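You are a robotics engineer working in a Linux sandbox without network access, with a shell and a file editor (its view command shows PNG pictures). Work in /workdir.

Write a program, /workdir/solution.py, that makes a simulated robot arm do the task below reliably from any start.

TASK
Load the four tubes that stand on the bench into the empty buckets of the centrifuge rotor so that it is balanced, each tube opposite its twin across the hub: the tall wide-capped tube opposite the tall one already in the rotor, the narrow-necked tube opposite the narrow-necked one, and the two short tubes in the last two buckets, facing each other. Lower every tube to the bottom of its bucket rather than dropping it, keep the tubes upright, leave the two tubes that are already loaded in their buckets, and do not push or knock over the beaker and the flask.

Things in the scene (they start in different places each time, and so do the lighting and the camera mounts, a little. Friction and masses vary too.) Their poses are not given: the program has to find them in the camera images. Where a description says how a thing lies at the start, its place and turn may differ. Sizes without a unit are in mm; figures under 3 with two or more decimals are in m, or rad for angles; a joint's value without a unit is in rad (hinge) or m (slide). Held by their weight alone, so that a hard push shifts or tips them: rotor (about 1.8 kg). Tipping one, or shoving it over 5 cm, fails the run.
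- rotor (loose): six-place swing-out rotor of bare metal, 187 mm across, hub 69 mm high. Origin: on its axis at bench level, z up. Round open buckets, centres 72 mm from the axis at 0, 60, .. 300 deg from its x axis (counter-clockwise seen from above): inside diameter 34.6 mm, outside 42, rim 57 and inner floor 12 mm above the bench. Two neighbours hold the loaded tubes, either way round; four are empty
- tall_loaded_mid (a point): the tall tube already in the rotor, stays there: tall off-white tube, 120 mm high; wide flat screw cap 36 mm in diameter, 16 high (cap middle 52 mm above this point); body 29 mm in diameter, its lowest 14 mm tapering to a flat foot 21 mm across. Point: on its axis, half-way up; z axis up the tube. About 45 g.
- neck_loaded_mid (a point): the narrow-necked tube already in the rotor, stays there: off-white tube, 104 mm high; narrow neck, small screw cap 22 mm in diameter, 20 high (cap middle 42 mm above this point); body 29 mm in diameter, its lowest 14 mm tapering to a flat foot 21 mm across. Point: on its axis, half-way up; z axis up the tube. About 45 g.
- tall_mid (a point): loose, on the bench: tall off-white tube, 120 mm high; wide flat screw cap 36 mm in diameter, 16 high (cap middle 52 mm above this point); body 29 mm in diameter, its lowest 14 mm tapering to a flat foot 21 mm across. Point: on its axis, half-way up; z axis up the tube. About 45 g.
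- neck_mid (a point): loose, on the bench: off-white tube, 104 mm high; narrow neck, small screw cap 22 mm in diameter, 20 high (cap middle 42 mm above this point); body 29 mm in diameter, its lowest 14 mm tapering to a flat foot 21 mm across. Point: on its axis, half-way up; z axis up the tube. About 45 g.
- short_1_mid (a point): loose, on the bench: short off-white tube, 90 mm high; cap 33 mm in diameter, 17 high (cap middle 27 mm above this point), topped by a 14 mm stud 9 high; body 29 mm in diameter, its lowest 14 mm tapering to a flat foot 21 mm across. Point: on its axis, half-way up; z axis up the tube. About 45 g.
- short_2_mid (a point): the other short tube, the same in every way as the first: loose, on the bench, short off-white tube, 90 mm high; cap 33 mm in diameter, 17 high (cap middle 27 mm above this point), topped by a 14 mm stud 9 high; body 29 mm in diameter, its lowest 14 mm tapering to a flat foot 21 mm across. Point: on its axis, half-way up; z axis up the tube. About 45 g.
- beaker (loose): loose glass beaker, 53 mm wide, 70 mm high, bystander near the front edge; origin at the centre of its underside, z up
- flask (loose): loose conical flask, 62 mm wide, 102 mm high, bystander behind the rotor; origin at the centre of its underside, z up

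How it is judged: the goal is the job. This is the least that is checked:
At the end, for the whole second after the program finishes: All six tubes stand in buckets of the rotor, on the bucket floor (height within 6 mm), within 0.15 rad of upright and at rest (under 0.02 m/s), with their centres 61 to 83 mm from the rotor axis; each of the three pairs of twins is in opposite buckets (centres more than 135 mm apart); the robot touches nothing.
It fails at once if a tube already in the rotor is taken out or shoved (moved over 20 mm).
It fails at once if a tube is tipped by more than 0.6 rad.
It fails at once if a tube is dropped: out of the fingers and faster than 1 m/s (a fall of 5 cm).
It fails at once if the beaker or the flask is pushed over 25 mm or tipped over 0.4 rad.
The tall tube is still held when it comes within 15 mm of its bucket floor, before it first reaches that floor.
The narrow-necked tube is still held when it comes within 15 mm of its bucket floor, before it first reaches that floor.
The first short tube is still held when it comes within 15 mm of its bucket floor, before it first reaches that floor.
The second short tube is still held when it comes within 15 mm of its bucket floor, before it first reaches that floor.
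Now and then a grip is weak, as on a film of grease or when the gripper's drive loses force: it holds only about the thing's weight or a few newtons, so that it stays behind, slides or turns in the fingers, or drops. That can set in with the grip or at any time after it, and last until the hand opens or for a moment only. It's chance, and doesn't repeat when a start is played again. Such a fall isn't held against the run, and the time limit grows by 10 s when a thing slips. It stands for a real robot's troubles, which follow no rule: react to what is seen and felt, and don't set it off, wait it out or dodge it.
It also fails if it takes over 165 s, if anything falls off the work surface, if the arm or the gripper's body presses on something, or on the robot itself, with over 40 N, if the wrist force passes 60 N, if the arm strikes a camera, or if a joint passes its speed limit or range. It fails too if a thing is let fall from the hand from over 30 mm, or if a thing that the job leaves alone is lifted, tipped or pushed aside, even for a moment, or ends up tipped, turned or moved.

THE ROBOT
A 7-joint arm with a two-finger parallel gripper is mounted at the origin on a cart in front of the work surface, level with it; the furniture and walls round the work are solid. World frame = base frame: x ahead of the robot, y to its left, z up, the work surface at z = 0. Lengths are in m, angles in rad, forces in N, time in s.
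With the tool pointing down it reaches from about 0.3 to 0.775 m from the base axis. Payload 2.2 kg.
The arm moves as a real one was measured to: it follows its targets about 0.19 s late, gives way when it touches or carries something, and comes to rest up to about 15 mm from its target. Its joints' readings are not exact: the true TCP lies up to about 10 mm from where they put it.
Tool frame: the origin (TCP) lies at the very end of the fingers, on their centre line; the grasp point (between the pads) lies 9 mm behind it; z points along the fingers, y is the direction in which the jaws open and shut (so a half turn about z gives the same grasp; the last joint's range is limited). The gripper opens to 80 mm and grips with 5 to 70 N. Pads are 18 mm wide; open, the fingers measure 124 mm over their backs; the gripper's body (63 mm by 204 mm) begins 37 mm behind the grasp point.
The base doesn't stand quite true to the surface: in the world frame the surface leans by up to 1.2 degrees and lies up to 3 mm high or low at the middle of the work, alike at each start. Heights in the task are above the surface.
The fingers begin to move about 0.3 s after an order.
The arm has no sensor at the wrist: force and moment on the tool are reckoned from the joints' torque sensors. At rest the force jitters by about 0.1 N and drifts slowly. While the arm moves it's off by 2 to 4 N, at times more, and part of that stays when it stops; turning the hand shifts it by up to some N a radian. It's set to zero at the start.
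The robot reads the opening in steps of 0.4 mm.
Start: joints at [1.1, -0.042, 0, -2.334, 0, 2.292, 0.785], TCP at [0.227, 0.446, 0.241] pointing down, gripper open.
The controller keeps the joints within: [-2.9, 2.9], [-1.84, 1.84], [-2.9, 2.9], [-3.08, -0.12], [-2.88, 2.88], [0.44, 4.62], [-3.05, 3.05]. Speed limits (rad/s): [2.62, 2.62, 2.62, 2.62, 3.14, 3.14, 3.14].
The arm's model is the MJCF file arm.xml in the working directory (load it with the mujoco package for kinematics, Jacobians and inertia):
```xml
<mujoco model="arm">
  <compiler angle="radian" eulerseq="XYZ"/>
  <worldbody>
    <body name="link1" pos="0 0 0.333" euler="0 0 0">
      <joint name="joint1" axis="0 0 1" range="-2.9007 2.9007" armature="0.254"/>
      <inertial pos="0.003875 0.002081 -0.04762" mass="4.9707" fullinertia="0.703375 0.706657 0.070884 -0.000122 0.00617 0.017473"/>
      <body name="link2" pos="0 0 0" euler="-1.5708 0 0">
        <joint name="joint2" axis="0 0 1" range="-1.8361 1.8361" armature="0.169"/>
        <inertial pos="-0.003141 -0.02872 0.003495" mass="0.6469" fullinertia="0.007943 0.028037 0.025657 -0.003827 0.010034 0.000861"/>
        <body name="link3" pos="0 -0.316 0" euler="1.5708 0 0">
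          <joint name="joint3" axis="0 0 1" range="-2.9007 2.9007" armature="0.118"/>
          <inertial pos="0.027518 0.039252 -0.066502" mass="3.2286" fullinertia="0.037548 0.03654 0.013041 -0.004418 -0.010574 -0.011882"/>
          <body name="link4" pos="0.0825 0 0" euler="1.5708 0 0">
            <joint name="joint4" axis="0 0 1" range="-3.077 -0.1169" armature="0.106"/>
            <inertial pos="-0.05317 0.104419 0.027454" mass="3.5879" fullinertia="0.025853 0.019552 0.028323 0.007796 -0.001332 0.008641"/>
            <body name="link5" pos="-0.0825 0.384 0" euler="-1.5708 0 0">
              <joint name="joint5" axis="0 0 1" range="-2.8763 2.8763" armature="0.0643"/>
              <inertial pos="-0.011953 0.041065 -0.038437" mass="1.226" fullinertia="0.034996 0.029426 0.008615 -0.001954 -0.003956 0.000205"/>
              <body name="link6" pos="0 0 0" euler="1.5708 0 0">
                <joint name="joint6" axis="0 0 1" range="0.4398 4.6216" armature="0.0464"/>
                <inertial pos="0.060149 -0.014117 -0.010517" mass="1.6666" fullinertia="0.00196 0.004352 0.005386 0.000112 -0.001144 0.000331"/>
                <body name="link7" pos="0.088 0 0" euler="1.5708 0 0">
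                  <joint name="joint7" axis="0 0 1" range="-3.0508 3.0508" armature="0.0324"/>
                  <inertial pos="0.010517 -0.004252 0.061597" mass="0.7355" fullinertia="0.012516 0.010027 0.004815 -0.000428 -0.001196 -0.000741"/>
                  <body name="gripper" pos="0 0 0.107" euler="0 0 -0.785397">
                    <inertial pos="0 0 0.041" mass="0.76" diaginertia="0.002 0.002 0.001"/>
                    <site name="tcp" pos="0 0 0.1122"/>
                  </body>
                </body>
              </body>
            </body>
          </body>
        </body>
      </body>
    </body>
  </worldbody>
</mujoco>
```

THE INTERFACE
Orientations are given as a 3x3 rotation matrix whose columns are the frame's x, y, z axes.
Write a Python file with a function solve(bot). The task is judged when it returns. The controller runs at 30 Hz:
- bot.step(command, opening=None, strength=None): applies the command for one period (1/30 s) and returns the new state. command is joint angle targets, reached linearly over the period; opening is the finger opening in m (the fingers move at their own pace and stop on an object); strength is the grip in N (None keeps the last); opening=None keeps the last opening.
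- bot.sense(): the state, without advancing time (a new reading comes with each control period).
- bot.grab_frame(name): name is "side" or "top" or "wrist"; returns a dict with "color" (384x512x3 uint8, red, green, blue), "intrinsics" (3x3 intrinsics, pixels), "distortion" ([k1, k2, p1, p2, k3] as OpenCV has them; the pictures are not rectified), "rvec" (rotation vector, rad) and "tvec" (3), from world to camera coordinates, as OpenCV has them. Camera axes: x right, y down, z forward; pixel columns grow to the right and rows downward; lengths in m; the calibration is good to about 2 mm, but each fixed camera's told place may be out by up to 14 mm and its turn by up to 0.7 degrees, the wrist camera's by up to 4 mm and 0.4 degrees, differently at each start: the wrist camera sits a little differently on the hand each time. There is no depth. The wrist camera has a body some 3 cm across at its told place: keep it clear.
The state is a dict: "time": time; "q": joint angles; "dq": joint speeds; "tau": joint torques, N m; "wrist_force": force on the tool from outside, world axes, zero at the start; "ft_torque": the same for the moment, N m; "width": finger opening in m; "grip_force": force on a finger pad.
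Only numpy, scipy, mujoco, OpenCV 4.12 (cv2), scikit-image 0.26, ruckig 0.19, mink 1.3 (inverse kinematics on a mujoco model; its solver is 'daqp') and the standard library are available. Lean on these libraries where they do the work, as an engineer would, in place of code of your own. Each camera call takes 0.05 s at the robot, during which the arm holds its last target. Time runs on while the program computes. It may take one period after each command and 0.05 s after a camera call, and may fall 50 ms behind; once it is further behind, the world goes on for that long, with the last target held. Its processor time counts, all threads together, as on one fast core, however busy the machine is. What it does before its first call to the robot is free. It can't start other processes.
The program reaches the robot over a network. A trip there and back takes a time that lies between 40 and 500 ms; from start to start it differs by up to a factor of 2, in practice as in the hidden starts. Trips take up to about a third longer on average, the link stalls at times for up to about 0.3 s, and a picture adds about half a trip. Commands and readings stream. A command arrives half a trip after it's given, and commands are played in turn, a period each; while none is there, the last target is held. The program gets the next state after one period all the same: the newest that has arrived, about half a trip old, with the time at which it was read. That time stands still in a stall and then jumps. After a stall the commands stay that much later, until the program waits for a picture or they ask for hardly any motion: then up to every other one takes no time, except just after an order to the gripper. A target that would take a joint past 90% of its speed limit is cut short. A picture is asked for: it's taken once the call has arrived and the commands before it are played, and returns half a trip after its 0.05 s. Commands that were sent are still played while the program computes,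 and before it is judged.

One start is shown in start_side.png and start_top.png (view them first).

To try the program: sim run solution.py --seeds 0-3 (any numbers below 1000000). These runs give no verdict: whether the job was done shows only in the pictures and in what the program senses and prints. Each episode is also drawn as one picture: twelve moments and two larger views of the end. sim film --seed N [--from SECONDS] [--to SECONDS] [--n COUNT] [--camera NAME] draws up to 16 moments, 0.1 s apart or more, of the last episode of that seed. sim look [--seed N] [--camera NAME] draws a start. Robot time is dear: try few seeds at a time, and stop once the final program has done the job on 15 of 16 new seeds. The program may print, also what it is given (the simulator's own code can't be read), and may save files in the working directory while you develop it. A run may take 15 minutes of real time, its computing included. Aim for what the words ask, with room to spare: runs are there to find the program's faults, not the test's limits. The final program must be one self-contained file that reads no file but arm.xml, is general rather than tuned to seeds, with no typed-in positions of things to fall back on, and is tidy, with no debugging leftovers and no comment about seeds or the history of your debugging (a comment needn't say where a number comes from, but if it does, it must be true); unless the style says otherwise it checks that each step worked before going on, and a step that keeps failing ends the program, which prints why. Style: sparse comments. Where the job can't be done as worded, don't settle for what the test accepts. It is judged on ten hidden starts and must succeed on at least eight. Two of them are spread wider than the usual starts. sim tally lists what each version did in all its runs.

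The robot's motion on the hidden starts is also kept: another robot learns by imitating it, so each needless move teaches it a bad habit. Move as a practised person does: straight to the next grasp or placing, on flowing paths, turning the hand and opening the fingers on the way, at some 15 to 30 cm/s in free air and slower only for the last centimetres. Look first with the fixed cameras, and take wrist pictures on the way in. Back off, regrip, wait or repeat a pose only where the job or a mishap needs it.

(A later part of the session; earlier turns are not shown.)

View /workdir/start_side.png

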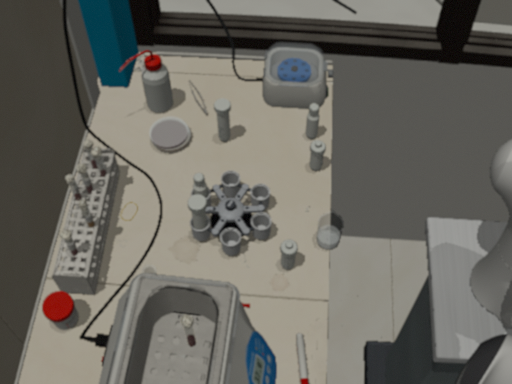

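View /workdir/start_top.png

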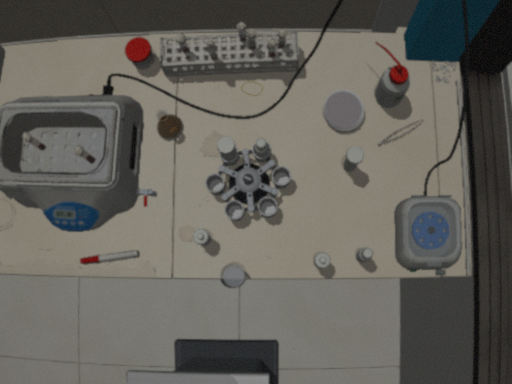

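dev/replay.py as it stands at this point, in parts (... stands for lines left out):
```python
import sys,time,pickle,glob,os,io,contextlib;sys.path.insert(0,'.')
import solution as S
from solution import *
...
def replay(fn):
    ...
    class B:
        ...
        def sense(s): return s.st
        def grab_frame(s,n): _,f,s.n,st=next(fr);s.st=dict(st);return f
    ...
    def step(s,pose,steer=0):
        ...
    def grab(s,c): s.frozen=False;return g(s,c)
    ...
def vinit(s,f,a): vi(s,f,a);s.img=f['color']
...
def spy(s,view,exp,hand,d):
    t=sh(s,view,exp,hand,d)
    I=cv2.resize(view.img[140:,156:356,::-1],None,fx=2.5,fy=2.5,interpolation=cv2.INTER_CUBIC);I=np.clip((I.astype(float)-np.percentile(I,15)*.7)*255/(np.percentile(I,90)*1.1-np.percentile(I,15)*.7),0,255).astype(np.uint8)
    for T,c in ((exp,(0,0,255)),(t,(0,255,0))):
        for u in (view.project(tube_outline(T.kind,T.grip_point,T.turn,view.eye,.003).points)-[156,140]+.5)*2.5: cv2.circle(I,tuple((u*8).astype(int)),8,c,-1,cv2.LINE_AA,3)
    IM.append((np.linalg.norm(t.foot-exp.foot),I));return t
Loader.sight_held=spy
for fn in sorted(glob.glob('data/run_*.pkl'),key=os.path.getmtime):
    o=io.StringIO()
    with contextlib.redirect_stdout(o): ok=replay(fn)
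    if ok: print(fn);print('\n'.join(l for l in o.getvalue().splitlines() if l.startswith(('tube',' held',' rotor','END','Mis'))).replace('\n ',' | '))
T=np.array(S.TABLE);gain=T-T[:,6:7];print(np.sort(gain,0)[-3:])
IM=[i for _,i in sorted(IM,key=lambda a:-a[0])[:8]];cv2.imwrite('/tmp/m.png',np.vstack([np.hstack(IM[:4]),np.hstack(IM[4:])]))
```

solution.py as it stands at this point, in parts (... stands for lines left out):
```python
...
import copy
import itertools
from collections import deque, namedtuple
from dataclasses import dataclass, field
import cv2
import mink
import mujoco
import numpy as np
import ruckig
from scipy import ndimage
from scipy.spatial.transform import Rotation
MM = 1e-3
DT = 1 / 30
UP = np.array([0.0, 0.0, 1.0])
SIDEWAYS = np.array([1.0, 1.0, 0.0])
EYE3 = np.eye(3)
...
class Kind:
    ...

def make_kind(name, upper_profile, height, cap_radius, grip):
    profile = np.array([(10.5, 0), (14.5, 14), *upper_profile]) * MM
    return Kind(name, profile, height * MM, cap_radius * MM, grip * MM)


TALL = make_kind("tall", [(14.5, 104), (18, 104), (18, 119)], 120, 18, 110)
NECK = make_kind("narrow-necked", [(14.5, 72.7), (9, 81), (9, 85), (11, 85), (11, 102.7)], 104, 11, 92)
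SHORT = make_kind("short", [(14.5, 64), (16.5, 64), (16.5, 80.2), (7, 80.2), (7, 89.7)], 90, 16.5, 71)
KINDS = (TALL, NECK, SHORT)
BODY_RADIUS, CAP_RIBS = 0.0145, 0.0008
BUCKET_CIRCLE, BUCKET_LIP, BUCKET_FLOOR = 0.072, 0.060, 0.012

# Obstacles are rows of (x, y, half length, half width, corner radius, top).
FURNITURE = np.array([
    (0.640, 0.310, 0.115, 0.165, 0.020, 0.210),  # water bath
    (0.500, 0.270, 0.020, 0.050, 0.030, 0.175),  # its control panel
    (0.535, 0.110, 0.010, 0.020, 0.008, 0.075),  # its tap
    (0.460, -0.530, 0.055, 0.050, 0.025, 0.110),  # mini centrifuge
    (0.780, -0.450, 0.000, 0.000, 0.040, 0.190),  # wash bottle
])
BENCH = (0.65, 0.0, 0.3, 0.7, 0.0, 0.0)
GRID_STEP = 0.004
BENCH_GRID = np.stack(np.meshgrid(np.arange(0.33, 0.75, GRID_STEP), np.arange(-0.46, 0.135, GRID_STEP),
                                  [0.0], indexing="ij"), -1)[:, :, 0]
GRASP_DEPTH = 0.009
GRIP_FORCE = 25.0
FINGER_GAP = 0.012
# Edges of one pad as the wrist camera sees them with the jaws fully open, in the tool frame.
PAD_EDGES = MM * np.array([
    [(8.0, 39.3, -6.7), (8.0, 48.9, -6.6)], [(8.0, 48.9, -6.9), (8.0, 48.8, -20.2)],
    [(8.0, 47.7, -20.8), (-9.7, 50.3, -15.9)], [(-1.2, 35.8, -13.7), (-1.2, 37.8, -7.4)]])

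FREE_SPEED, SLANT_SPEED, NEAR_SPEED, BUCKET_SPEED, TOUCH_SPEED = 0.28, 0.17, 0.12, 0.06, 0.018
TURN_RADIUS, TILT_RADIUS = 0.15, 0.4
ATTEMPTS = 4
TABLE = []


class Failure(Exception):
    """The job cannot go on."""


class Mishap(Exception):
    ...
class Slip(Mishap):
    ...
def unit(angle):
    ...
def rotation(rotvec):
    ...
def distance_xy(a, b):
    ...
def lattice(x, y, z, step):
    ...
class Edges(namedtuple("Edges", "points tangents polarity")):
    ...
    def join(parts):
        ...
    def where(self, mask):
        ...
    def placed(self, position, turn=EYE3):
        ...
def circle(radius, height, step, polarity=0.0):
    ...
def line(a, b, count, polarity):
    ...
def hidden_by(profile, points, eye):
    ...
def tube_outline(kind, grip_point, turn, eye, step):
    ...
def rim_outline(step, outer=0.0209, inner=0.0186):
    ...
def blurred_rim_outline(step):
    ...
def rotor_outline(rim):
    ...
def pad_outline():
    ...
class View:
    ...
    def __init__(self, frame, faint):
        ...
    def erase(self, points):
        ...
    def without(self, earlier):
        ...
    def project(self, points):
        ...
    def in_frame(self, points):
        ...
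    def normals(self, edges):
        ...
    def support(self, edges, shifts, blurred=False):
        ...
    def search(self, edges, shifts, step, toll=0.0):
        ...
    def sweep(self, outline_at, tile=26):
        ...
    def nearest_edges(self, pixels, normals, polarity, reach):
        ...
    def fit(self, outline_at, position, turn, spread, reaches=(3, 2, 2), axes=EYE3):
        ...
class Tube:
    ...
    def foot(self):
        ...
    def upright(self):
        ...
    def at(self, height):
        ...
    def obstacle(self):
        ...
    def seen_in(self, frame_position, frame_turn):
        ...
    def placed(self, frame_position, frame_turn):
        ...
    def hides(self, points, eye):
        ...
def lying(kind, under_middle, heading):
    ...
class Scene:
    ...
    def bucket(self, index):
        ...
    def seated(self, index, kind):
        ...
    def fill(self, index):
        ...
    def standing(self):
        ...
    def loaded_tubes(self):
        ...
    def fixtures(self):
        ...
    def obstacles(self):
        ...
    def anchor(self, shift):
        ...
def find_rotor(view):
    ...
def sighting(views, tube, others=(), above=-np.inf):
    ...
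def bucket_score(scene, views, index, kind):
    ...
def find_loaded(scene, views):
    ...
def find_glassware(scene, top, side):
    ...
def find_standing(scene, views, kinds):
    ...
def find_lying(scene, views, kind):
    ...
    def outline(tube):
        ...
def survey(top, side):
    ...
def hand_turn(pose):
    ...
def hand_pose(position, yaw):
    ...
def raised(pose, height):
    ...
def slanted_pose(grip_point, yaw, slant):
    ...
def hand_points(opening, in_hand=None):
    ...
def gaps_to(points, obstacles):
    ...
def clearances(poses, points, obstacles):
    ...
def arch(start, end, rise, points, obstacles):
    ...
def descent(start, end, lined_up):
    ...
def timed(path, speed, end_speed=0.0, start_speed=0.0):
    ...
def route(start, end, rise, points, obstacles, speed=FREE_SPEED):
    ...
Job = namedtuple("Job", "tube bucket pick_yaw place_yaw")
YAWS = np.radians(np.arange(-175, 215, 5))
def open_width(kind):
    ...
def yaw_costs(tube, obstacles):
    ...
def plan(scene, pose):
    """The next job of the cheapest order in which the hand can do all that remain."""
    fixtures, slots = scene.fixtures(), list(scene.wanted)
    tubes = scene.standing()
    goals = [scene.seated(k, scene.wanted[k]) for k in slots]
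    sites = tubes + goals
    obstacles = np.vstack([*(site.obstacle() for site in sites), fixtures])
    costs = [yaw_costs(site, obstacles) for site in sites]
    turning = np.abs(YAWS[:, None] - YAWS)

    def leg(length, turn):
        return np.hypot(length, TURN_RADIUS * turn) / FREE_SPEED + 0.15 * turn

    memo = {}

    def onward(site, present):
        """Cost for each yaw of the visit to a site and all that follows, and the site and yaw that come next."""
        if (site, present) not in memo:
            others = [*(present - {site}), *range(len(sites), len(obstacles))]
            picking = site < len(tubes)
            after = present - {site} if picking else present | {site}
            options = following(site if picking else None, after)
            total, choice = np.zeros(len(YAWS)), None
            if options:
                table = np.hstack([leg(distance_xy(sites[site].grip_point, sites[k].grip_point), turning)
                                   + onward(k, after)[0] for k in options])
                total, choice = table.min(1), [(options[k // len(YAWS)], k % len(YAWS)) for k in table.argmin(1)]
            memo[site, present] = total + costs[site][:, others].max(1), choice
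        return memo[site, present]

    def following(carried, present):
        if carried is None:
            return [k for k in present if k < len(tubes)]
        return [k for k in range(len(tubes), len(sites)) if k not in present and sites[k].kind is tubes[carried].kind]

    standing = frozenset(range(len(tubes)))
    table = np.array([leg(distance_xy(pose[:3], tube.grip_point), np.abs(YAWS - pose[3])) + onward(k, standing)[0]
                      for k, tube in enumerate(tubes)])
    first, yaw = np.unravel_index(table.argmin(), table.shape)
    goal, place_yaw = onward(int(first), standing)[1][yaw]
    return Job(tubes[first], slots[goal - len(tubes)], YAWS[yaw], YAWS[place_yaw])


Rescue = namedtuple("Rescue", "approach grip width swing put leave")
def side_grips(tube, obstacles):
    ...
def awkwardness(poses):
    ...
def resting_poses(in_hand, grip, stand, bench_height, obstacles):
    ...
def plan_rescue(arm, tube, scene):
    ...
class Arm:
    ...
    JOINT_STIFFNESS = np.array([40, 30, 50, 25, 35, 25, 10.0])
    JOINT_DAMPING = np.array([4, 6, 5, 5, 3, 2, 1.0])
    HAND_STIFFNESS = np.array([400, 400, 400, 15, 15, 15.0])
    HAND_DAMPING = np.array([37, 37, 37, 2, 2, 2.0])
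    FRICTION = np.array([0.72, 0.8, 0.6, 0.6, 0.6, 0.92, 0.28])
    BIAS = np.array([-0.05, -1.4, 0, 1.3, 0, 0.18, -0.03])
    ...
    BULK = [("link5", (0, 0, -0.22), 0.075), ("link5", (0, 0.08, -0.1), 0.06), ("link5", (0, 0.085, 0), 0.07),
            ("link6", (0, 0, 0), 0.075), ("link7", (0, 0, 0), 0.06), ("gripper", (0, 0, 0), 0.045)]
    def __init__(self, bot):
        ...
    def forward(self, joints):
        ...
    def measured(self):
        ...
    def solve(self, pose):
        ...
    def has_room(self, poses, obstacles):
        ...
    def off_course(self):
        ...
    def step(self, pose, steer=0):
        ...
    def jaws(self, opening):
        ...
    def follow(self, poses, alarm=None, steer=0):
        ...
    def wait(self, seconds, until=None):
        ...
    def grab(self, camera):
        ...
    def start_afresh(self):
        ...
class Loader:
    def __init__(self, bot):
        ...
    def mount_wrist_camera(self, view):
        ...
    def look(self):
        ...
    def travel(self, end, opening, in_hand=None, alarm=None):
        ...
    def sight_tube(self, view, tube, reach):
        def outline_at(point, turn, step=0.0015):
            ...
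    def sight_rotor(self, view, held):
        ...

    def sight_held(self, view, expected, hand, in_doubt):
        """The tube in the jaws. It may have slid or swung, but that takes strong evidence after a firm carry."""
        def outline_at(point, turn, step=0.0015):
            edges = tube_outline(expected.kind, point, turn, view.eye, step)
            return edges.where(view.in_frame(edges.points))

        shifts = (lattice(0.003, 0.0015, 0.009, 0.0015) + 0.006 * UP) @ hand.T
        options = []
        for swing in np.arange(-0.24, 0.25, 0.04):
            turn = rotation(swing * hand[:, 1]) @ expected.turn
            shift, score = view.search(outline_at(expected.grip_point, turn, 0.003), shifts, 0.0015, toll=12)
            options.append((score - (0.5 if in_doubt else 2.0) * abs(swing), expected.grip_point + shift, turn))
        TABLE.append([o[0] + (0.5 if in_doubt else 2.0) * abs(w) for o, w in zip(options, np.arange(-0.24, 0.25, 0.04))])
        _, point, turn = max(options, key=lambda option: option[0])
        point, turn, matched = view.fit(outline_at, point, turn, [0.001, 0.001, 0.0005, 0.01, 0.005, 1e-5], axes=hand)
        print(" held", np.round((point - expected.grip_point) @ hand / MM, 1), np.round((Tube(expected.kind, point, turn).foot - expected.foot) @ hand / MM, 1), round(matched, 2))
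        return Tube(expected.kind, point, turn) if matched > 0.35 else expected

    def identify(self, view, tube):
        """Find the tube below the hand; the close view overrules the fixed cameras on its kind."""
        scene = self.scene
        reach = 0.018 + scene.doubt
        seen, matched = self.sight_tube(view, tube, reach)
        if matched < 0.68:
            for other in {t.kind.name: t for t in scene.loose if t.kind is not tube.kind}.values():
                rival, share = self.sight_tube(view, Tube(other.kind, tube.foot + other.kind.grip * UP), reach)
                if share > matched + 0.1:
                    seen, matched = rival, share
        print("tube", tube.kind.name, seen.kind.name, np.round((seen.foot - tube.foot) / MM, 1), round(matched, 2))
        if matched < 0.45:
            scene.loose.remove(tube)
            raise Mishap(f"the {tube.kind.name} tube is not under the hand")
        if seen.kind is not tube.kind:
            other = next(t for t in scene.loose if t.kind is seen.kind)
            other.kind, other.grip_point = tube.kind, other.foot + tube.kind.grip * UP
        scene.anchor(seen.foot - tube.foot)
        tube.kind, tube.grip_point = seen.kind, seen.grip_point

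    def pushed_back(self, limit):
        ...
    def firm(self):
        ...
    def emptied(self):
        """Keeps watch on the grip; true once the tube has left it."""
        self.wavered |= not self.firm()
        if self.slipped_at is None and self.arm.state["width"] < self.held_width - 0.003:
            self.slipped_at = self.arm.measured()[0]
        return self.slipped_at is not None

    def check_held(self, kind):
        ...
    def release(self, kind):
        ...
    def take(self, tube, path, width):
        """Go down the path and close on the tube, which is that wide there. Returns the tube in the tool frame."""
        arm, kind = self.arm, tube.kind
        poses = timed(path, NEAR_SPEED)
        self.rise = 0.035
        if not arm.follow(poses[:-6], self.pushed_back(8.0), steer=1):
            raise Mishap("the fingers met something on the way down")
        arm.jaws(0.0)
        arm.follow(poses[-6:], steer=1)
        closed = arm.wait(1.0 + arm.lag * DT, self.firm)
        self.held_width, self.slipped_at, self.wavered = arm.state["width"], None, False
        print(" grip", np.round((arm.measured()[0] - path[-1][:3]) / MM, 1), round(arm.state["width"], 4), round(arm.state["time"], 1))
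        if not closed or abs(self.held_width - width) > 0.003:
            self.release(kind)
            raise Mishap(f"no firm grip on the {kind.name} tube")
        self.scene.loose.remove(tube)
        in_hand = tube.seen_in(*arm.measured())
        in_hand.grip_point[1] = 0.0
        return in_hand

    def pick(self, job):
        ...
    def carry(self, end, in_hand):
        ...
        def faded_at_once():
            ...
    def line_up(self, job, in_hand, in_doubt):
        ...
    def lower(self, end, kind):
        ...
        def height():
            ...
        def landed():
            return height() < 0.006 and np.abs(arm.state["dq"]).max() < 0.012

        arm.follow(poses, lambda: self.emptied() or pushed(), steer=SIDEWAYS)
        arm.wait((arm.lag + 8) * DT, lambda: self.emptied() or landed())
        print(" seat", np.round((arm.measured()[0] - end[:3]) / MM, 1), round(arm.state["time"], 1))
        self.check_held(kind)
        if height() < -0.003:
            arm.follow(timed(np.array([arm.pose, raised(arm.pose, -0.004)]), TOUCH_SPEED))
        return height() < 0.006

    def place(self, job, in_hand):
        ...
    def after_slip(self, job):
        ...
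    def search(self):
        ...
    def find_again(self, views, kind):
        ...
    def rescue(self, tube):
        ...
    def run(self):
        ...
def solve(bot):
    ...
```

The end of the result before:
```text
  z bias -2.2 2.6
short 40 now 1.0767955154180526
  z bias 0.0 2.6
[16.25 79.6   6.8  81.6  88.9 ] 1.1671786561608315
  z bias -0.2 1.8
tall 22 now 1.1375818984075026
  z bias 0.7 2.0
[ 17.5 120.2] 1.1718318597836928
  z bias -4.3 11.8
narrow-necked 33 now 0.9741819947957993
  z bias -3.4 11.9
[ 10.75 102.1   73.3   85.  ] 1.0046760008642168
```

```bash
cd /workdir; python - <<'E'
s=open('solution.py').read()
def rep(a,b):
    global s
    assert s.count(a)==1,(s.count(a),a); s=s.replace(a,b)
rep("(16.5, 80.2), (7, 80.2), (7, 89.7)]","(16.5, 79.4), (6.9, 81.5), (6.9, 89.3)]")
rep("(14.5, 72.7), (9, 81), (9, 85), (11, 85), (11, 102.7)","(14.5, 73), (9, 81), (9, 85), (11, 85), (11, 102.3)")
rep("shifts, 0.0015, toll=12)","shifts, 0.0015, 12 if in_doubt else 25)")
rep("options.append((score - (0.5 if in_doubt else 2.0) * abs(swing)","options.append((score - (1.0 if in_doubt else 4.0) * abs(swing)")
a=s.index("        TABLE.append");b=s.index("        _, point, turn = max(options");s=s[:a]+s[b:]
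rep("TABLE = []\n","")
open('solution.py','w').write(s)
s=open('dev/replay.py').read()
s=s.replace("T=np.array(S.TABLE);gain=T-T[:,6:7];print(np.sort(gain,0)[-3:])","print('foot error pct 50/80/95/100');[print(k,np.percentile(v,[50,80,95,100])) for k,v in ERR.items()]")
s=s.replace("IM=[];","ERR={};IM=[];").replace("    t=sh(s,view,exp,hand,d)\n","""    t=sh(s,view,exp,hand,d)
    with contextlib.redirect_stdout(io.StringIO()):
      for sw,sl,dd in ((0,0,0),(0,0,1),(.12,0,1),(-.12,0,1),(.2,0,1),(0,.008,1),(0,.008,0),(.12,0,0),(.2,0,0)):
        e2=Tube(exp.kind,exp.grip_point-sl*hand[:,2],rotation(sw*hand[:,1])@exp.turn)
        ERR.setdefault((sw,sl,dd),[]).append(np.linalg.norm(sh(s,view,e2,hand,dd).foot-exp.foot)*1e3)
""")
open('dev/replay.py','w').write(s)
E
OMP_NUM_THREADS=1 python dev/replay.py | grep -vE "^data" | sed 's/| rotor.*| held/| held/; s/narrow-necked/neck/g' | paste - -
```

```text
tube neck neck [-9.7 -3.6  2.3] 0.82 | held [-0.7  0.2 -2.5] [-0.5 -0.1 -2.5] 0.75	tube short short [-6.9 -4.5 -2.5] 0.81 | held [1.  0.1 2.2] [ 0.9 -0.   2.2] 0.74
tube tall tall [-5.9 -6.8  0.2] 0.91 | held [ 0.4  0.2 -0.6] [ 0.5  0.9 -0.6] 0.74	tube short short [ -6.2 -10.8  -4.1] 0.81 | held [ 2.   0.  -2.5] [ 1.9  0.1 -2.5] 0.7
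tube short short [ 2.3 -7.1  3.9] 0.86 | held [ 0.1  0.  -0.7] [ 0.1 -0.2 -0.7] 0.59	tube short short [-1.8 -4.4 -1.5] 0.89 | held [ 0.9  0.1 -1.1] [ 0.9 -0.2 -1.1] 0.72
tube neck neck [-5.6 -1.1 -0.7] 0.87 | held [ 0.3  0.2 -0.6] [ 0.4  1.1 -0.6] 0.75	tube tall tall [-4.2 -3.1  0.4] 0.91 | held [ 0.6  0.4 -0.9] [ 0.6  1.6 -0.9] 0.65
tube short short [  8.6 -15.6   1.7] 0.95 | held [ 1.2 -0.1 -1.6] [ 1.2 -0.6 -1.6] 0.77	tube short short [-1.4  0.2 -0.9] 0.9 | held [ 1.2 -0.  -1.1] [ 1.3  0.1 -1.1] 0.71
tube neck neck [0.5 3.5 0.3] 0.84 | held [-0.2  0.  -0. ] [-0.1  0.3 -0. ] 0.67	tube tall tall [ 2.8 10.6  0.6] 0.73 | held [-0.5 -0.  -1.1] [-0.5 -0.3 -1.1] 0.61
tube short short [  0.4 -13.7  -0.8] 0.83 | held [ 2.  -0.1 -3.6] [ 2.1 -0.1 -3.6] 0.66	tube short short [-0.3 -5.2  0.6] 0.9 | held [0.2 0.1 0.4] [0.3 0.4 0.4] 0.62
tube neck neck [-4.4 -6.2 -3.4] 0.89 | held [ 1.  -0.1 -1. ] [ 1.1 -0.4 -1. ] 0.73	tube tall tall [1.4 0.9 1.1] 0.92 | held [ 0.1 -0.2 -0.5] [ 0.1 -1.2 -0.5] 0.73
tube short short [-18.3 -11.3   4.2] 0.86 | held [ 0.3 -0.  -1. ] [ 0.4 -0.1 -1. ] 0.7	tube neck neck [5.5 1.2 0.1] 0.79 | held [-1.5  0.3  0.4] [-1.4  0.5  0.4] 0.62
tube tall tall [ 2.7 -2.5 -0.1] 0.75 | held [-1.9  0.4  0. ] [-1.9  0.6  0. ] 0.6	tube short short [ 0.8 -0.8 -2.1] 0.69 | held [-0.8  0.2 -2.1] [-0.8  0.  -2.1] 0.62
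tube short short [ 12.5 -10.7  -2.7] 0.78 | held [ 0.3  0.  -2.6] [ 0.3 -0.1 -2.6] 0.59	tube neck neck [ 6.7  2.4 -1.9] 0.79 | held [-0.2 -0.1  0.1] [-0.2 -0.9  0.1] 0.63
tube short short [ 1.5 -2.7 -5.7] 0.88 | held [ 1.6  0.3 -3.1] [ 1.6  0.5 -3.1] 0.69	tube tall tall [3.3 1.9 1.1] 0.94 | held [ 0.5  0.1 -0.5] [ 0.7  0.5 -0.5] 0.79
tube short short [-4.6  1.2  2.7] 0.93 | held [ 1.5 -0.1 -2.4] [ 1.5  0.2 -2.4] 0.69	tube neck neck [ 3.1 -3.2  0.1] 0.85 | held [ 0.  -0.4  0.5] [ 0.1 -0.5  0.5] 0.55
tube short short [ 2.8 -3.   0.2] 0.93 | held [ 1.2  0.  -1.6] [ 1.2  0.2 -1.6] 0.74	tube tall tall [-0.9 -2.8 -2.4] 0.79 | held [ 0.5 -0.6 -1.5] [ 0.5 -1.1 -1.5] 0.5
tube short short [ -3.6 -16.4   1.8] 0.85 | held [ 0.9  0.3 -1. ] [ 0.9  0.5 -1. ] 0.55	tube short short [-4. -3.  0.] 0.93 | held [-0.  0.  0.] [0.  0.2 0. ] 0.65
tube neck neck [-3.  -3.5 -2.6] 0.91 | held [ 0.7  0.  -0.5] [ 0.8  0.1 -0.5] 0.67	tube tall tall [ 5.7 -2.5  0.6] 0.87 | held [-0.3 -0.  -0.6] [-0.2 -0.  -0.6] 0.61
tube short short [-12.3 -19.8   0.4] 0.66 | held [ 1.1  0.6 -3.1] [ 1.1  0.6 -3.1] 0.42	tube neck neck [-4.5  3.1  0.5] 0.8 | held [-0.1 -0.2  0.6] [-0.1 -0.1  0.6] 0.65
tube tall tall [-4.7  2.1 -0.9] 0.78 | held [-1.3 -0.3 -0. ] [-1.3 -0.8 -0. ] 0.43	tube short short [-6.5  7.5 -3.5] 0.68 | held [ 0.9  0.2 -3.1] [ 1.   0.5 -3.1] 0.59
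foot error pct 50/80/95/100	(0, 0, 0) [1.52 2.55 3.35 4.17]
(0, 0, 1) [2.05 3.15 4.83 9.01]	(0.12, 0, 1) [2.91 4.53 8.42 9.97]
(-0.12, 0, 1) [ 2.59  9.88 11.66 12.04]	(0.2, 0, 1) [ 3.16  5.68 14.73 19.37]
(0, 0.008, 1) [2.72 5.52 7.97 9.32]	(0, 0.008, 0) [3.57 5.2  6.4  7.62]
(0.12, 0, 0) [ 9.02 11.   14.44 15.82]	(0.2, 0, 0) [15.08 21.96 23.09 23.19]
```

```bash
cd /workdir; python - <<'E'
import re
s=open('solution.py').read()
def rep(a,b):
    global s
    assert s.count(a)==1,(s.count(a),a); s=s.replace(a,b)
s=re.sub(r'\n *print\("( [a-z]+[ a-z?]*|tube|job)",.*','',s)
rep('self.arm.state["width"] < self.held_width - 0.003','self.arm.state["width"] < 0.016')
rep("shifts = (lattice(0.003, 0.0015, 0.009, 0.0015) + 0.006 * UP) @ hand.T","""slide, swing_toll, slide_toll = (0.021, 1.0, 12) if in_doubt else (0.009, 4.0, 25)
        shifts = (lattice(0.003, 0.0015, slide, 0.0015) + (0.015 - slide) * UP) @ hand.T""")
rep("12 if in_doubt else 25","slide_toll");rep("(1.0 if in_doubt else 4.0) * abs","swing_toll * abs")
rep('''        return height() < 0.006

    def place''','''        return height() < 0.006 and abs(arm.state["width"] - self.held_width) < 0.0025

    def place''')
rep('''        if not closed or abs(self.held_width - width) > 0.003:
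            self.release(kind)
            raise Mishap(f"no firm grip on the {kind.name} tube")
        self.scene.loose.remove(tube)
''','''        found = abs(self.held_width - width) < 0.003
        if closed or not found:
            self.scene.loose.remove(tube)
        if not (closed and found):
            self.release(kind)
            raise Mishap(f"no firm grip on the {kind.name} tube")
''')
rep("reach = 0.018 + scene.doubt","reach = max(0.022, 1.6 * scene.doubt)")
rep('''    first, yaw = np.unravel''','''    if scene.doubt:
        # Until the first wrist picture, a tube could be mistaken for a twin that stands close by.
        table += [[5.0 * sum(t.kind is tube.kind and distance_xy(t.grip_point, tube.grip_point) < 0.11 for t in tubes)]
                  for tube in tubes]
    first, yaw = np.unravel''')
rep("0.28, 0.17, 0.12,","0.28, 0.17, 0.15,")
open('solution.py','w').write(s)
E
cat solution.py; awk 'length>120' solution.py | wc -l
```

```text
"""Load four tubes into a centrifuge rotor, each opposite its twin.

The fixed cameras give the layout. One wrist picture above each tube and one above each
bucket give the last millimetres. Everything is found by matching known outlines to edges.
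"""
import copy
import itertools
from collections import deque, namedtuple
from dataclasses import dataclass, field

import cv2
import mink
import mujoco
import numpy as np
import ruckig
from scipy import ndimage
from scipy.spatial.transform import Rotation

MM = 1e-3
DT = 1 / 30
UP = np.array([0.0, 0.0, 1.0])
SIDEWAYS = np.array([1.0, 1.0, 0.0])
EYE3 = np.eye(3)

# Profiles are (radius, height) from the foot up; grip is the height at which the pads close.
@dataclass(frozen=True, eq=False)
class Kind:
    name: str
    profile: np.ndarray
    height: float
    cap_radius: float
    grip: float


def make_kind(name, upper_profile, height, cap_radius, grip):
    profile = np.array([(10.5, 0), (14.5, 14), *upper_profile]) * MM
    return Kind(name, profile, height * MM, cap_radius * MM, grip * MM)


TALL = make_kind("tall", [(14.5, 104), (18, 104), (18, 119)], 120, 18, 110)
NECK = make_kind("narrow-necked", [(14.5, 73), (9, 81), (9, 85), (11, 85), (11, 102.3)], 104, 11, 92)
SHORT = make_kind("short", [(14.5, 64), (16.5, 64), (16.5, 79.4), (6.9, 81.5), (6.9, 89.3)], 90, 16.5, 71)
KINDS = (TALL, NECK, SHORT)
BODY_RADIUS, CAP_RIBS = 0.0145, 0.0008
BUCKET_CIRCLE, BUCKET_LIP, BUCKET_FLOOR = 0.072, 0.060, 0.012

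# Obstacles are rows of (x, y, half length, half width, corner radius, top).
FURNITURE = np.array([
    (0.640, 0.310, 0.115, 0.165, 0.020, 0.210),  # water bath
    (0.500, 0.270, 0.020, 0.050, 0.030, 0.175),  # its control panel
    (0.535, 0.110, 0.010, 0.020, 0.008, 0.075),  # its tap
    (0.460, -0.530, 0.055, 0.050, 0.025, 0.110),  # mini centrifuge
    (0.780, -0.450, 0.000, 0.000, 0.040, 0.190),  # wash bottle
])
BENCH = (0.65, 0.0, 0.3, 0.7, 0.0, 0.0)
GRID_STEP = 0.004
BENCH_GRID = np.stack(np.meshgrid(np.arange(0.33, 0.75, GRID_STEP), np.arange(-0.46, 0.135, GRID_STEP),
                                  [0.0], indexing="ij"), -1)[:, :, 0]

GRASP_DEPTH = 0.009
GRIP_FORCE = 25.0
FINGER_GAP = 0.012
# Edges of one pad as the wrist camera sees them with the jaws fully open, in the tool frame.
PAD_EDGES = MM * np.array([
    [(8.0, 39.3, -6.7), (8.0, 48.9, -6.6)], [(8.0, 48.9, -6.9), (8.0, 48.8, -20.2)],
    [(8.0, 47.7, -20.8), (-9.7, 50.3, -15.9)], [(-1.2, 35.8, -13.7), (-1.2, 37.8, -7.4)]])

FREE_SPEED, SLANT_SPEED, NEAR_SPEED, BUCKET_SPEED, TOUCH_SPEED = 0.28, 0.17, 0.15, 0.06, 0.018
TURN_RADIUS, TILT_RADIUS = 0.15, 0.4
ATTEMPTS = 4


class Failure(Exception):
    """The job cannot go on."""


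class Mishap(Exception):
    """A step went wrong and may be tried again."""


class Slip(Mishap):
    """A tube has left the fingers."""


def unit(angle):
    return np.array([np.cos(angle), np.sin(angle), 0.0])


def rotation(rotvec):
    return Rotation.from_rotvec(rotvec).as_matrix()


def distance_xy(a, b):
    return np.linalg.norm((np.asarray(a) - b)[..., :2], axis=-1)


def lattice(x, y, z, step):
    axes = [step * np.arange(-round(r / step), round(r / step) + 1) for r in (x, y, z)]
    return np.stack(np.meshgrid(*axes), -1).reshape(-1, 3)


# ---------------------------------------------------------------- outlines

class Edges(namedtuple("Edges", "points tangents polarity")):
    """Points on an outline; polarity > 0 where the left of the tangent should be the brighter side."""

    @staticmethod
    def join(parts):
        return Edges(*map(np.concatenate, zip(*parts)))

    def where(self, mask):
        return Edges(*(a[mask] for a in self))

    def placed(self, position, turn=EYE3):
        return Edges(self.points @ turn.T + position, self.tangents @ turn.T, self.polarity)


def circle(radius, height, step, polarity=0.0):
    angle = np.linspace(0, 2 * np.pi, max(8, int(2 * np.pi * radius / step)), endpoint=False)
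    out = np.c_[np.cos(angle), np.sin(angle), 0 * angle]
    return Edges(radius * out + height * UP, out[:, [1, 0, 2]] * [-1, 1, 0], np.full(len(out), polarity))


def line(a, b, count, polarity):
    share = (np.arange(count)[:, None] + 0.5) / max(count, 1)
    return Edges(a + share * (b - a), np.tile((b - a) / np.linalg.norm(b - a), (count, 1)), np.full(count, polarity))


def hidden_by(profile, points, eye):
    """Which points a solid of revolution hides from the eye, all in the solid's frame."""
    rays = eye - points
    rays /= np.linalg.norm(rays, axis=1, keepdims=True)
    probes = points[:, None] + rays[:, None] * (0.15 * np.linspace(0.1, 1, 24) ** 2)[:, None]
    radius = np.interp(probes[..., 2], profile[:, 1], profile[:, 0], left=0, right=0)
    return (np.hypot(probes[..., 0], probes[..., 1]) < radius - 0.2 * MM).any(1)


def tube_outline(kind, grip_point, turn, eye, step):
    """The visible edges of a tube. When it stands, its upward faces are light and its walls dark."""
    foot = grip_point - kind.grip * turn[:, 2]
    eye = (eye - foot) @ turn
    profile = kind.profile
    faces = np.diff(np.vstack([(0, 0), profile, (0, profile[-1, 1])]), axis=0)
    parts = []
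    for i, (radius, height) in enumerate(profile):
        below, above = faces[i], faces[i + 1]
        ring = circle(radius, height, step)
        sight = eye - ring.points
        sight = np.c_[-sight[:, 2], (sight[:, :2] * ring.points[:, :2]).sum(1) / radius]
        sees_below, sees_above = sight @ below > 0, sight @ above > 0
        if i < 2:
            ring.polarity[:] = -0.5
            parts.append(ring.where(sees_below != sees_above))
        elif below[0] == 0 and above[0] < 0:
            ring.polarity[:] = np.where(sees_below, 1.5, 0.3)
            parts.append(ring)
        elif radius < BODY_RADIUS and (below[1] == 0 or i == len(profile) - 2):
            ring.polarity[:] = -1.5
            parts.append(ring.where(sees_above))
    bearing = np.arctan2(eye[1], eye[0])
    for (r0, z0), (r1, z1) in zip(profile[:-1], profile[1:]):
        cosine = (r0 + (r1 - r0) * (eye[2] - z0) / (z1 - z0)) / np.hypot(*eye[:2]) if z1 > z0 else 1
        for side in (1, -1) if abs(cosine) < 1 else ():
            out = unit(bearing + side * np.arccos(cosine))
            ribs = CAP_RIBS * (r0 == r1 == kind.cap_radius)
            a, b = ((r0 + ribs) * out + z0 * UP, (r1 + ribs) * out + z1 * UP)[::side]
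            sight = (eye - a) / np.linalg.norm(eye - a)
            length = np.sqrt(max((b - a) @ (b - a) - ((b - a) @ sight) ** 2, 0))
            parts.append(line(a, b, round(length / step), -0.5))
    edges = Edges.join(parts)
    if turn[2, 2] < 0.5:
        edges.polarity[:] = 0
    return edges.where(~hidden_by(profile, edges.points, eye)).placed(foot, turn)


def rim_outline(step, outer=0.0209, inner=0.0186):
    return Edges.join([circle(outer, BUCKET_LIP, step, 0.5), circle(inner, BUCKET_LIP, step, -1.0)])


def blurred_rim_outline(step):
    return rim_outline(step, 0.0218, 0.0170)


def rotor_outline(rim):
    return Edges.join([rim.placed(BUCKET_CIRCLE * unit(k * np.pi / 3)) for k in range(6)])


def pad_outline():
    return Edges.join([line(*(edge * [1, side, 1])[::side], 14, 1.0) for side in (1, -1) for edge in PAD_EDGES])


# ---------------------------------------------------------------- pictures

class View:
    """A calibrated picture, reduced to its edges."""

    def __init__(self, frame, faint):
        self.intrinsics = np.asarray(frame["intrinsics"])
        self.k1 = frame["distortion"][0]
        self.turn = rotation(np.ravel(frame["rvec"]))
        self.eye = -self.turn.T @ np.ravel(frame["tvec"])
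        image = cv2.GaussianBlur(frame["color"].astype(np.float32), (0, 0), 0.6)
        gx, gy = cv2.Scharr(image, -1, 1, 0, scale=1 / 32), cv2.Scharr(image, -1, 0, 1, scale=1 / 32)
        mean = np.full((1, 3), 1 / 3, np.float32)
        xx, xy, yy, gx, gy = (cv2.transform(a, mean) for a in (gx * gx, gx * gy, gy * gy, gx, gy))
        energy = xx + yy
        norm = (energy + np.sqrt(energy * cv2.GaussianBlur(energy, (0, 0), 2.0))) / 2 + faint ** 2
        self.tensor = cv2.merge([xx, xy, yy])
        self.field = cv2.merge([(xx - yy) / norm, 2 * xy / norm, gx / np.sqrt(norm), gy / np.sqrt(norm)])
        self.blurred_field = cv2.GaussianBlur(self.field, (0, 0), 1.2)

    def erase(self, points):
        """Forget the edges at these points, which something else accounts for."""
        mask = np.ones(self.field.shape[:2], np.float32)
        for pixel in np.rint(self.project(points)).astype(int):
            cv2.circle(mask, pixel.tolist(), 3, 0, -1)
        for image in (self.field, self.blurred_field, self.tensor):
            image *= mask[..., None]

    def without(self, earlier):
        """This view less the edges that the same camera showed before."""
        view = copy.copy(self)
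        view.field = self.field - earlier.field
        return view

    def project(self, points):
        x, y, z = np.moveaxis((points - self.eye) @ self.turn.T, -1, 0)
        x, y = x / z, y / z
        scale = self.intrinsics[0, 0] * (1 + self.k1 * np.minimum(x * x + y * y, 1.0))
        return np.stack([x * scale + self.intrinsics[0, 2], y * scale + self.intrinsics[1, 2]], -1)

    def in_frame(self, points):
        pixels = self.project(points)
        return ((pixels > 3) & (pixels < np.array(self.field.shape[1::-1]) - 4)).all(-1)

    def normals(self, edges):
        along = self.project(edges.points + 1e-4 * edges.tangents) - self.project(edges.points)
        return along[:, ::-1] * [1, -1] / (np.linalg.norm(along, axis=1, keepdims=True) + 1e-12)

    def support(self, edges, shifts, blurred=False):
        """How well the picture bears out the outline at each shift: 0 by chance, about 1 when it is there."""
        if not len(edges.points):
            return np.zeros(len(shifts))
        n = self.normals(edges)
        weights = np.c_[n[:, 0] ** 2 - n[:, 1] ** 2, 2 * n[:, 0] * n[:, 1], edges.polarity[:, None] * n]
        pixels = self.project(edges.points + shifts[:, None]).astype(np.float32)
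        samples = cv2.remap(self.blurred_field if blurred else self.field, pixels, None, cv2.INTER_LINEAR).reshape(len(shifts), -1)
        return samples @ weights.astype(np.float32).ravel() / len(n)

    def search(self, edges, shifts, step, toll=0.0):
        """The best of the shifts, refined to a third of their step, and its score less a toll per metre."""
        for blurred in (True, False):
            scores = self.support(edges, shifts, blurred) - toll * np.linalg.norm(shifts, axis=1)
            best = shifts[np.argsort(-scores)[:8]]
            shifts = (best[:, None] + lattice(1, 1, 1, 1) * step / 3).reshape(-1, 3)
        return best[0], scores.max()

    def sweep(self, outline_at, tile=26):
        scores = np.zeros(BENCH_GRID.shape[:2], np.float32)
        for i, j in itertools.product(*(range(0, n, tile) for n in scores.shape)):
            cells = BENCH_GRID[i:i + tile, j:j + tile]
            middle = cells.mean((0, 1))
            found = self.support(outline_at(middle), (cells - middle).reshape(-1, 3))
            scores[i:i + tile, j:j + tile] = found.reshape(cells.shape[:2])
        return scores

    def nearest_edges(self, pixels, normals, polarity, reach):
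        steps = np.arange(-reach - 1.0, reach + 2.0)
        probes = (pixels[:, None] + steps[:, None] * normals[:, None]).astype(np.float32)
        xx, xy, yy = np.moveaxis(cv2.remap(self.tensor, probes, None, cv2.INTER_LINEAR), -1, 0)
        nx, ny = normals[:, :1], normals[:, 1:]
        across = np.maximum(xx * nx * nx + 2 * xy * nx * ny + yy * ny * ny, 0)
        slope = np.sqrt(across)
        left, mid, right = slope[:, :-2], slope[:, 1:-1], slope[:, 2:]
        peak = (mid >= left) & (mid > right)
        weight = peak * ((across / (xx + yy + 1e-6)) ** 3 * across / (across + 2.0))[:, 1:-1]
        rising = (cv2.remap(self.field, probes, None, cv2.INTER_LINEAR)[:, 1:-1, 2:] * normals[:, None]).sum(-1)
        weight *= np.where((np.abs(polarity[:, None]) >= 1) & (rising * polarity[:, None] < 0), 0.15, 1)
        offset = steps[1:-1] + peak * (left - right) / np.minimum(2 * (left - 2 * mid + right), -1e-6)
        best = np.arange(len(pixels)), np.argmax(weight * mid ** 0.2 * np.exp(-(offset / reach) ** 2 / 2), 1)
        return offset[best], weight[best]

    def fit(self, outline_at, position, turn, spread, reaches=(3, 2, 2), axes=EYE3):
        """Refine a pose, with a prior of the given spread along and about the axes. Returns it and the share matched."""
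        prior = np.asarray(spread, float) ** -2
        moved, matched = np.zeros(6), 0.0
        for reach in reaches:
            edges = outline_at(position, turn)
            if len(edges.points) < 12:
                return position, turn, 0.0
            pixels, normals = self.project(edges.points), self.normals(edges)
            offset, weight = self.nearest_edges(pixels, normals, edges.polarity, reach)
            motions = [*axes.T, *(np.cross(axis, edges.points - position) for axis in axes.T)]
            jacobian = np.stack([((self.project(edges.points + 1e-5 * m) - pixels) * normals).sum(1) / 1e-5
                                 for m in motions], 1)
            change = np.zeros(6)
            for _ in range(4):
                robust = weight / 4 / (1 + ((offset - jacobian @ change) / (0.4 * reach)) ** 2) ** 2
                change = np.linalg.solve(jacobian.T @ (robust[:, None] * jacobian) + np.diag(prior),
                                         jacobian.T @ (robust * offset) - prior * moved)
            moved += change
            position, turn = position + axes @ change[:3], rotation(axes @ change[3:]) @ turn
            matched = np.mean((weight > 0.2) & (np.abs(offset - jacobian @ change) < 1.5))
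        return position, turn, matched


# ---------------------------------------------------------------- the scene

@dataclass(eq=False)
class Tube:
    kind: Kind
    grip_point: np.ndarray
    turn: np.ndarray = field(default_factory=lambda: EYE3)

    @property
    def foot(self):
        return self.grip_point - self.kind.grip * self.turn[:, 2]

    @property
    def upright(self):
        return self.turn[2, 2] > 0.5

    def at(self, height):
        return self.foot + height * self.turn[:, 2]

    def obstacle(self):
        if self.upright:
            return (*self.grip_point[:2], 0, 0, max(self.kind.cap_radius, BODY_RADIUS), self.foot[2] + self.kind.height)
        middle = self.at(self.kind.height / 2)
        return (*middle[:2], 0, 0, self.kind.height / 2, middle[2] + 0.02)

    def seen_in(self, frame_position, frame_turn):
        return Tube(self.kind, (self.grip_point - frame_position) @ frame_turn, frame_turn.T @ self.turn)

    def placed(self, frame_position, frame_turn):
        return Tube(self.kind, frame_position + frame_turn @ self.grip_point, frame_turn @ self.turn)

    def hides(self, points, eye):
        return hidden_by(self.kind.profile + [MM, 0], (points - self.foot) @ self.turn, (eye - self.foot) @ self.turn)
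< truncated lines 340-901 >
...)]:
            seen &= ~tube.hides(points, view.eye)
        rims = rims.where(seen)
        sparse = rims.where(slice(None, None, 3))
        for reach, angles in ((0.0135, [0.0]), (0.024, np.arange(-0.24, 0.25, 0.03))):
            turns = [rotation(angle * UP) @ scene.rotor_turn for angle in angles]
            shifts = lattice(reach, reach, 0.006 * (len(turns) == 1), 0.0015)
            (shift, _), turn = max(((view.search(sparse.placed(scene.hub, turn), shifts, 0.0015), turn) for turn in turns),
                                   key=lambda found: found[0][1])
            hub, turn, matched = view.fit(rims.placed, scene.hub + shift, turn, [0.005] * 3 + [0.008, 0.008, 0.02])
            if matched > 0.45:
                scene.hub, scene.rotor_turn = hub, turn
                for tube in scene.standing():
                    tube.grip_point[2] = hub[2] + tube.kind.grip
                return True
        return False

    def sight_held(self, view, expected, hand, in_doubt):
        """The tube in the jaws. It may have slid or swung, but that takes strong evidence after a firm carry."""
        def outline_at(point, turn, step=0.0015):
            edges = tube_outline(expected.kind, point, turn, view.eye, step)
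            return edges.where(view.in_frame(edges.points))

        slide, swing_toll, slide_toll = (0.021, 1.0, 12) if in_doubt else (0.009, 4.0, 25)
        shifts = (lattice(0.003, 0.0015, slide, 0.0015) + (0.015 - slide) * UP) @ hand.T
        options = []
        for swing in np.arange(-0.24, 0.25, 0.04):
            turn = rotation(swing * hand[:, 1]) @ expected.turn
            shift, score = view.search(outline_at(expected.grip_point, turn, 0.003), shifts, 0.0015, slide_toll)
            options.append((score - swing_toll * abs(swing), expected.grip_point + shift, turn))
        _, point, turn = max(options, key=lambda option: option[0])
        point, turn, matched = view.fit(outline_at, point, turn, [0.001, 0.001, 0.0005, 0.01, 0.005, 1e-5], axes=hand)
        return Tube(expected.kind, point, turn) if matched > 0.35 else expected

    def identify(self, view, tube):
        """Find the tube below the hand; the close view overrules the fixed cameras on its kind."""
        scene = self.scene
        reach = max(0.022, 1.6 * scene.doubt)
        seen, matched = self.sight_tube(view, tube, reach)
        if matched < 0.68:
            for other in {t.kind.name: t for t in scene.loose if t.kind is not tube.kind}.values():
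                rival, share = self.sight_tube(view, Tube(other.kind, tube.foot + other.kind.grip * UP), reach)
                if share > matched + 0.1:
                    seen, matched = rival, share
        if matched < 0.45:
            scene.loose.remove(tube)
            raise Mishap(f"the {tube.kind.name} tube is not under the hand")
        if seen.kind is not tube.kind:
            other = next(t for t in scene.loose if t.kind is seen.kind)
            other.kind, other.grip_point = tube.kind, other.foot + tube.kind.grip * UP
        scene.anchor(seen.foot - tube.foot)
        tube.kind, tube.grip_point = seen.kind, seen.grip_point

    def pushed_back(self, limit):
        start = self.arm.state["wrist_force"][2]
        return lambda: self.arm.state["wrist_force"][2] - start > limit

    def firm(self):
        return self.arm.state["grip_force"] > 0.9 * GRIP_FORCE

    def emptied(self):
        """Keeps watch on the grip; true once the tube has left it."""
        self.wavered |= not self.firm()
        if self.slipped_at is None and self.arm.state["width"] < 0.016:
            self.slipped_at = self.arm.measured()[0]
        return self.slipped_at is not None

    def check_held(self, kind):
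        if self.emptied():
            raise Slip(f"the {kind.name} tube slipped out of the fingers")

    def release(self, kind):
        arm = self.arm
        arm.jaws(open_width(kind))
        if not arm.wait(3.0, lambda: arm.state["width"] > min(self.held_width + 0.003, open_width(kind) - 0.002)):
            raise Failure("the gripper does not open")
        self.rise = kind.height - kind.grip + GRASP_DEPTH + 0.012

    def take(self, tube, path, width):
        """Go down the path and close on the tube, which is that wide there. Returns the tube in the tool frame."""
        arm, kind = self.arm, tube.kind
        poses = timed(path, NEAR_SPEED)
        self.rise = 0.035
        if not arm.follow(poses[:-6], self.pushed_back(8.0), steer=1):
            raise Mishap("the fingers met something on the way down")
        arm.jaws(0.0)
        arm.follow(poses[-6:], steer=1)
        closed = arm.wait(1.0 + arm.lag * DT, self.firm)
        self.held_width, self.slipped_at, self.wavered = arm.state["width"], None, False
        found = abs(self.held_width - width) < 0.003
        if closed or not found:
            self.scene.loose.remove(tube)
        if not (closed and found):
            self.release(kind)
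            raise Mishap(f"no firm grip on the {kind.name} tube")
        in_hand = tube.seen_in(*arm.measured())
        in_hand.grip_point[1] = 0.0
        return in_hand

    def pick(self, job):
        arm, tube = self.arm, job.tube
        arm.jaws(open_width(tube.kind))
        above = tube.foot + (tube.kind.height + 0.028 + self.scene.doubt) * UP
        self.travel(hand_pose(above, job.pick_yaw), open_width(tube.kind))
        planned = tube.kind
        self.identify(self.look()[0], tube)
        if tube.kind is not planned:
            raise Mishap(f"this is the {tube.kind.name} tube, not the {planned.name} one")
        end = hand_pose(tube.grip_point - GRASP_DEPTH * UP, job.pick_yaw)
        headroom = max(arm.pose[2] - tube.at(tube.kind.height)[2], 0.01)
        return self.take(tube, descent(arm.pose, end, headroom), 2 * tube.kind.cap_radius)

    def carry(self, end, in_hand):
        """Lift the tube and take it to the end pose. A grip that fades as the lift begins is made again."""
        arm, start, rise = self.arm, self.arm.pose, self.rise

        def faded_at_once():
            return not self.firm() and arm.pose[2] < start[2] + 0.008

        for _ in range(ATTEMPTS):
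            if self.travel(end, self.held_width, in_hand, lambda: self.emptied() or faded_at_once()):
                return
            self.check_held(in_hand.kind)
            print("The grip is weak: gripping again")
            arm.follow(timed(np.array([arm.pose, start]), BUCKET_SPEED))
            self.release(in_hand.kind)
            arm.jaws(0.0)
            arm.wait(1.0 + arm.lag * DT, self.firm)
            self.rise, self.wavered = rise, False
        raise Failure("the gripper keeps losing its force")

    def line_up(self, job, in_hand, in_doubt):
        """Look down the tube at the rotor. Returns the pose that seats the tube, if the rotor is seen."""
        scene = self.scene
        view, position, turn = self.look()
        self.check_held(in_hand.kind)
        expected = in_hand.placed(position, turn)
        if not self.sight_rotor(view, expected):
            return None
        view.erase(rim_outline(0.001).placed(scene.bucket(job.bucket) - BUCKET_FLOOR * UP).points)
        in_hand = self.sight_held(view, expected, turn, in_doubt).seen_in(position, turn)
        end = hand_pose(np.zeros(3), job.place_yaw)
        lean = np.cross(hand_turn(end) @ in_hand.turn[:, 2], UP)
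        if np.linalg.norm(lean) > 0.06:
            end[4:] = lean[:2]
        end[:3] = scene.bucket(job.bucket) - hand_turn(end) @ in_hand.foot
        return end

    def lower(self, end, kind):
        """Lower the tube until its foot stops the hand. Returns False if that happens too high up."""
        arm = self.arm
        near, past = raised(end, 0.004), raised(end, -0.004)
        poses = np.vstack([timed(descent(arm.pose, near, 0.018), BUCKET_SPEED, end_speed=TOUCH_SPEED),
                           timed(np.array([near, past]), TOUCH_SPEED, start_speed=TOUCH_SPEED)])
        pushed = self.pushed_back(6.0)

        def height():
            return arm.measured()[0][2] - end[2]

        def landed():
            return height() < 0.006 and np.abs(arm.state["dq"]).max() < 0.012

        arm.follow(poses, lambda: self.emptied() or pushed(), steer=SIDEWAYS)
        arm.wait((arm.lag + 8) * DT, lambda: self.emptied() or landed())
        self.check_held(kind)
        if height() < -0.003:
            arm.follow(timed(np.array([arm.pose, raised(arm.pose, -0.004)]), TOUCH_SPEED))
        return height() < 0.006 and abs(arm.state["width"] - self.held_width) < 0.0025

    def place(self, job, in_hand):
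        scene = self.scene
        for attempt in range(ATTEMPTS):
            above = scene.bucket(job.bucket) + (BUCKET_LIP - BUCKET_FLOOR + 0.024 + in_hand.foot[2]) * UP
            if attempt == 0:
                self.carry(hand_pose(above, job.place_yaw), in_hand)
            else:
                print("The tube is not in its bucket yet: lining it up again")
                self.rise = max(above[2] - self.arm.pose[2], 0.0)
                self.travel(hand_pose(above + 0.006 * attempt * UP, job.place_yaw), self.held_width, in_hand)
            end = self.line_up(job, in_hand, in_doubt=self.wavered != (attempt % 2 == 1))
            if end is not None and self.lower(end, in_hand.kind):
                self.release(in_hand.kind)
                scene.fill(job.bucket)
                return
        raise Failure(f"the {in_hand.kind.name} tube will not go into its bucket")

    # ------------------------------------------------------------ after a slip

    def after_slip(self, job):
        """A tube that slipped at its own place or at its bucket is looked for there first."""
        arm, scene, kind = self.arm, self.scene, job.tube.kind
        arm.jaws(open_width(kind))
        if distance_xy(self.slipped_at, job.tube.grip_point) < 0.012:
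            scene.loose.append(job.tube)
            self.rise = 0.0
            return
        self.rise = 0.03
        if distance_xy(self.slipped_at, scene.bucket(job.bucket)) < 0.02:
            seated = scene.seated(job.bucket, kind)
            self.travel(hand_pose(seated.grip_point + 0.09 * UP, arm.pose[3]), open_width(kind))
            seen, matched = self.sight_tube(self.look()[0], seated, 0.006)
            if matched > 0.4 and np.linalg.norm(seen.grip_point - seated.grip_point) < 0.009:
                scene.fill(job.bucket)

    def search(self):
        """Clear the fixed cameras' view and find again every tube that is still to be loaded."""
        arm, scene = self.arm, self.scene
        arm.jaws(0.08)
        self.travel(self.home, 0.08)
        views = View(arm.grab("top"), 4.0), View(arm.grab("side"), 4.0)
        for view in views:
            view.eye = view.eye + (scene.hub - find_rotor(view)[0]) * SIDEWAYS
        scene.loose = [t for t in scene.standing() if sighting(views, t, scene.loaded_tubes())[1] > 0.55]
        missing = list(scene.wanted.values())
        for tube in scene.loose:
            missing.remove(tube.kind)
        for kind in missing:
            self.find_again(views, kind)

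    def find_again(self, views, kind):
        scene = self.scene
        in_bucket, index = max((bucket_score(scene, views, k, kind), k) for k in scene.wanted)
        standing, standing_score = find_standing(scene, views, [kind])[0]
        changes = [view.without(before) for view, before in zip(views, self.first_views)]
        fallen, fallen_score = find_lying(scene, changes, kind)
        if in_bucket > max(0.7, standing_score):
            if scene.wanted[index] is not kind:
                raise Failure(f"the {kind.name} tube has fallen into another tube's bucket")
            scene.fill(index)
        elif standing_score > max(0.6, fallen_score + 0.2):
            scene.loose.append(standing)
        elif fallen_score > 0.28:
            scene.loose.append(fallen)
        else:
            raise Failure(f"the {kind.name} tube is nowhere on the open bench")

    def rescue(self, tube):
        """Stand a fallen tube up or, where there is no room for that, lay it down in the open."""
        arm, scene, kind = self.arm, self.scene, tube.kind
        print(f"The {kind.name} tube has fallen over: picking it up")
        arm.jaws(open_width(kind))
        heading = np.arctan2(tube.turn[1, 2], tube.turn[0, 2])
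        yaw = arm.pose[3] + (heading - arm.pose[3] + np.pi / 2) % np.pi - np.pi / 2
        under_middle = np.r_[tube.at(kind.height / 2)[:2], scene.hub[2]]
        self.travel(hand_pose(under_middle + 0.18 * UP, np.clip(yaw, -1.5, 2.5)), open_width(kind))
        view = self.look()[0]
        guesses = [lying(kind, under_middle, heading + flip + nudge) for flip in (0, np.pi) for nudge in (-0.1, 0, 0.1)]
        seen, matched = max((self.sight_tube(view, guess, 0.024) for guess in guesses), key=lambda found: found[1])
        scene.loose.remove(tube)
        if matched < 0.4:
            raise Mishap(f"the fallen {kind.name} tube is not under the hand")
        move = plan_rescue(arm, seen, scene)
        scene.loose.append(seen)
        arm.follow(move.approach)
        in_hand = self.take(seen, descent(arm.pose, move.grip, 0.01), move.width)
        arm.follow(move.swing, self.emptied)
        self.check_held(kind)
        arm.follow(timed(descent(arm.pose, raised(move.put, -0.004), 0.01), 0.04), self.emptied, steer=SIDEWAYS)
        arm.wait(arm.lag * DT)
        self.check_held(kind)
        put = in_hand.placed(*arm.measured())
        self.release(kind)
        scene.loose.append(Tube(kind, put.grip_point) if put.upright else put)
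        arm.follow(timed(np.array([arm.pose, move.put]), NEAR_SPEED))
        arm.follow(move.leave)
        self.rise = 0.0

    def run(self):
        scene, mishaps, rescues = self.scene, 0, 0
        while scene.wanted:
            job = None
            try:
                if len(scene.loose) < len(scene.wanted):
                    self.search()
                elif scene.standing():
                    job = plan(scene, self.arm.pose)
                    self.place(job, self.pick(job))
                    mishaps = 0
                else:
                    rescues += 1
                    if rescues > ATTEMPTS:
                        raise Failure("a fallen tube will not be stood up")
                    self.rescue(scene.loose[0])
            except Mishap as mishap:
                mishaps += 1
                if mishaps > ATTEMPTS:
                    raise Failure(f"too many mishaps in a row, the last: {mishap}") from mishap
                print(f"Mishap: {mishap}")
                if job and isinstance(mishap, Slip):
                    self.after_slip(job)
        if self.rise:
            self.arm.follow(timed(np.array([self.arm.pose, raised(self.arm.pose, 0.08)]), FREE_SPEED))


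def solve(bot):
    cv2.setNumThreads(1)
    try:
        Loader(bot).run()
    except Failure as failure:
        print("Stopped:", failure)
12
```

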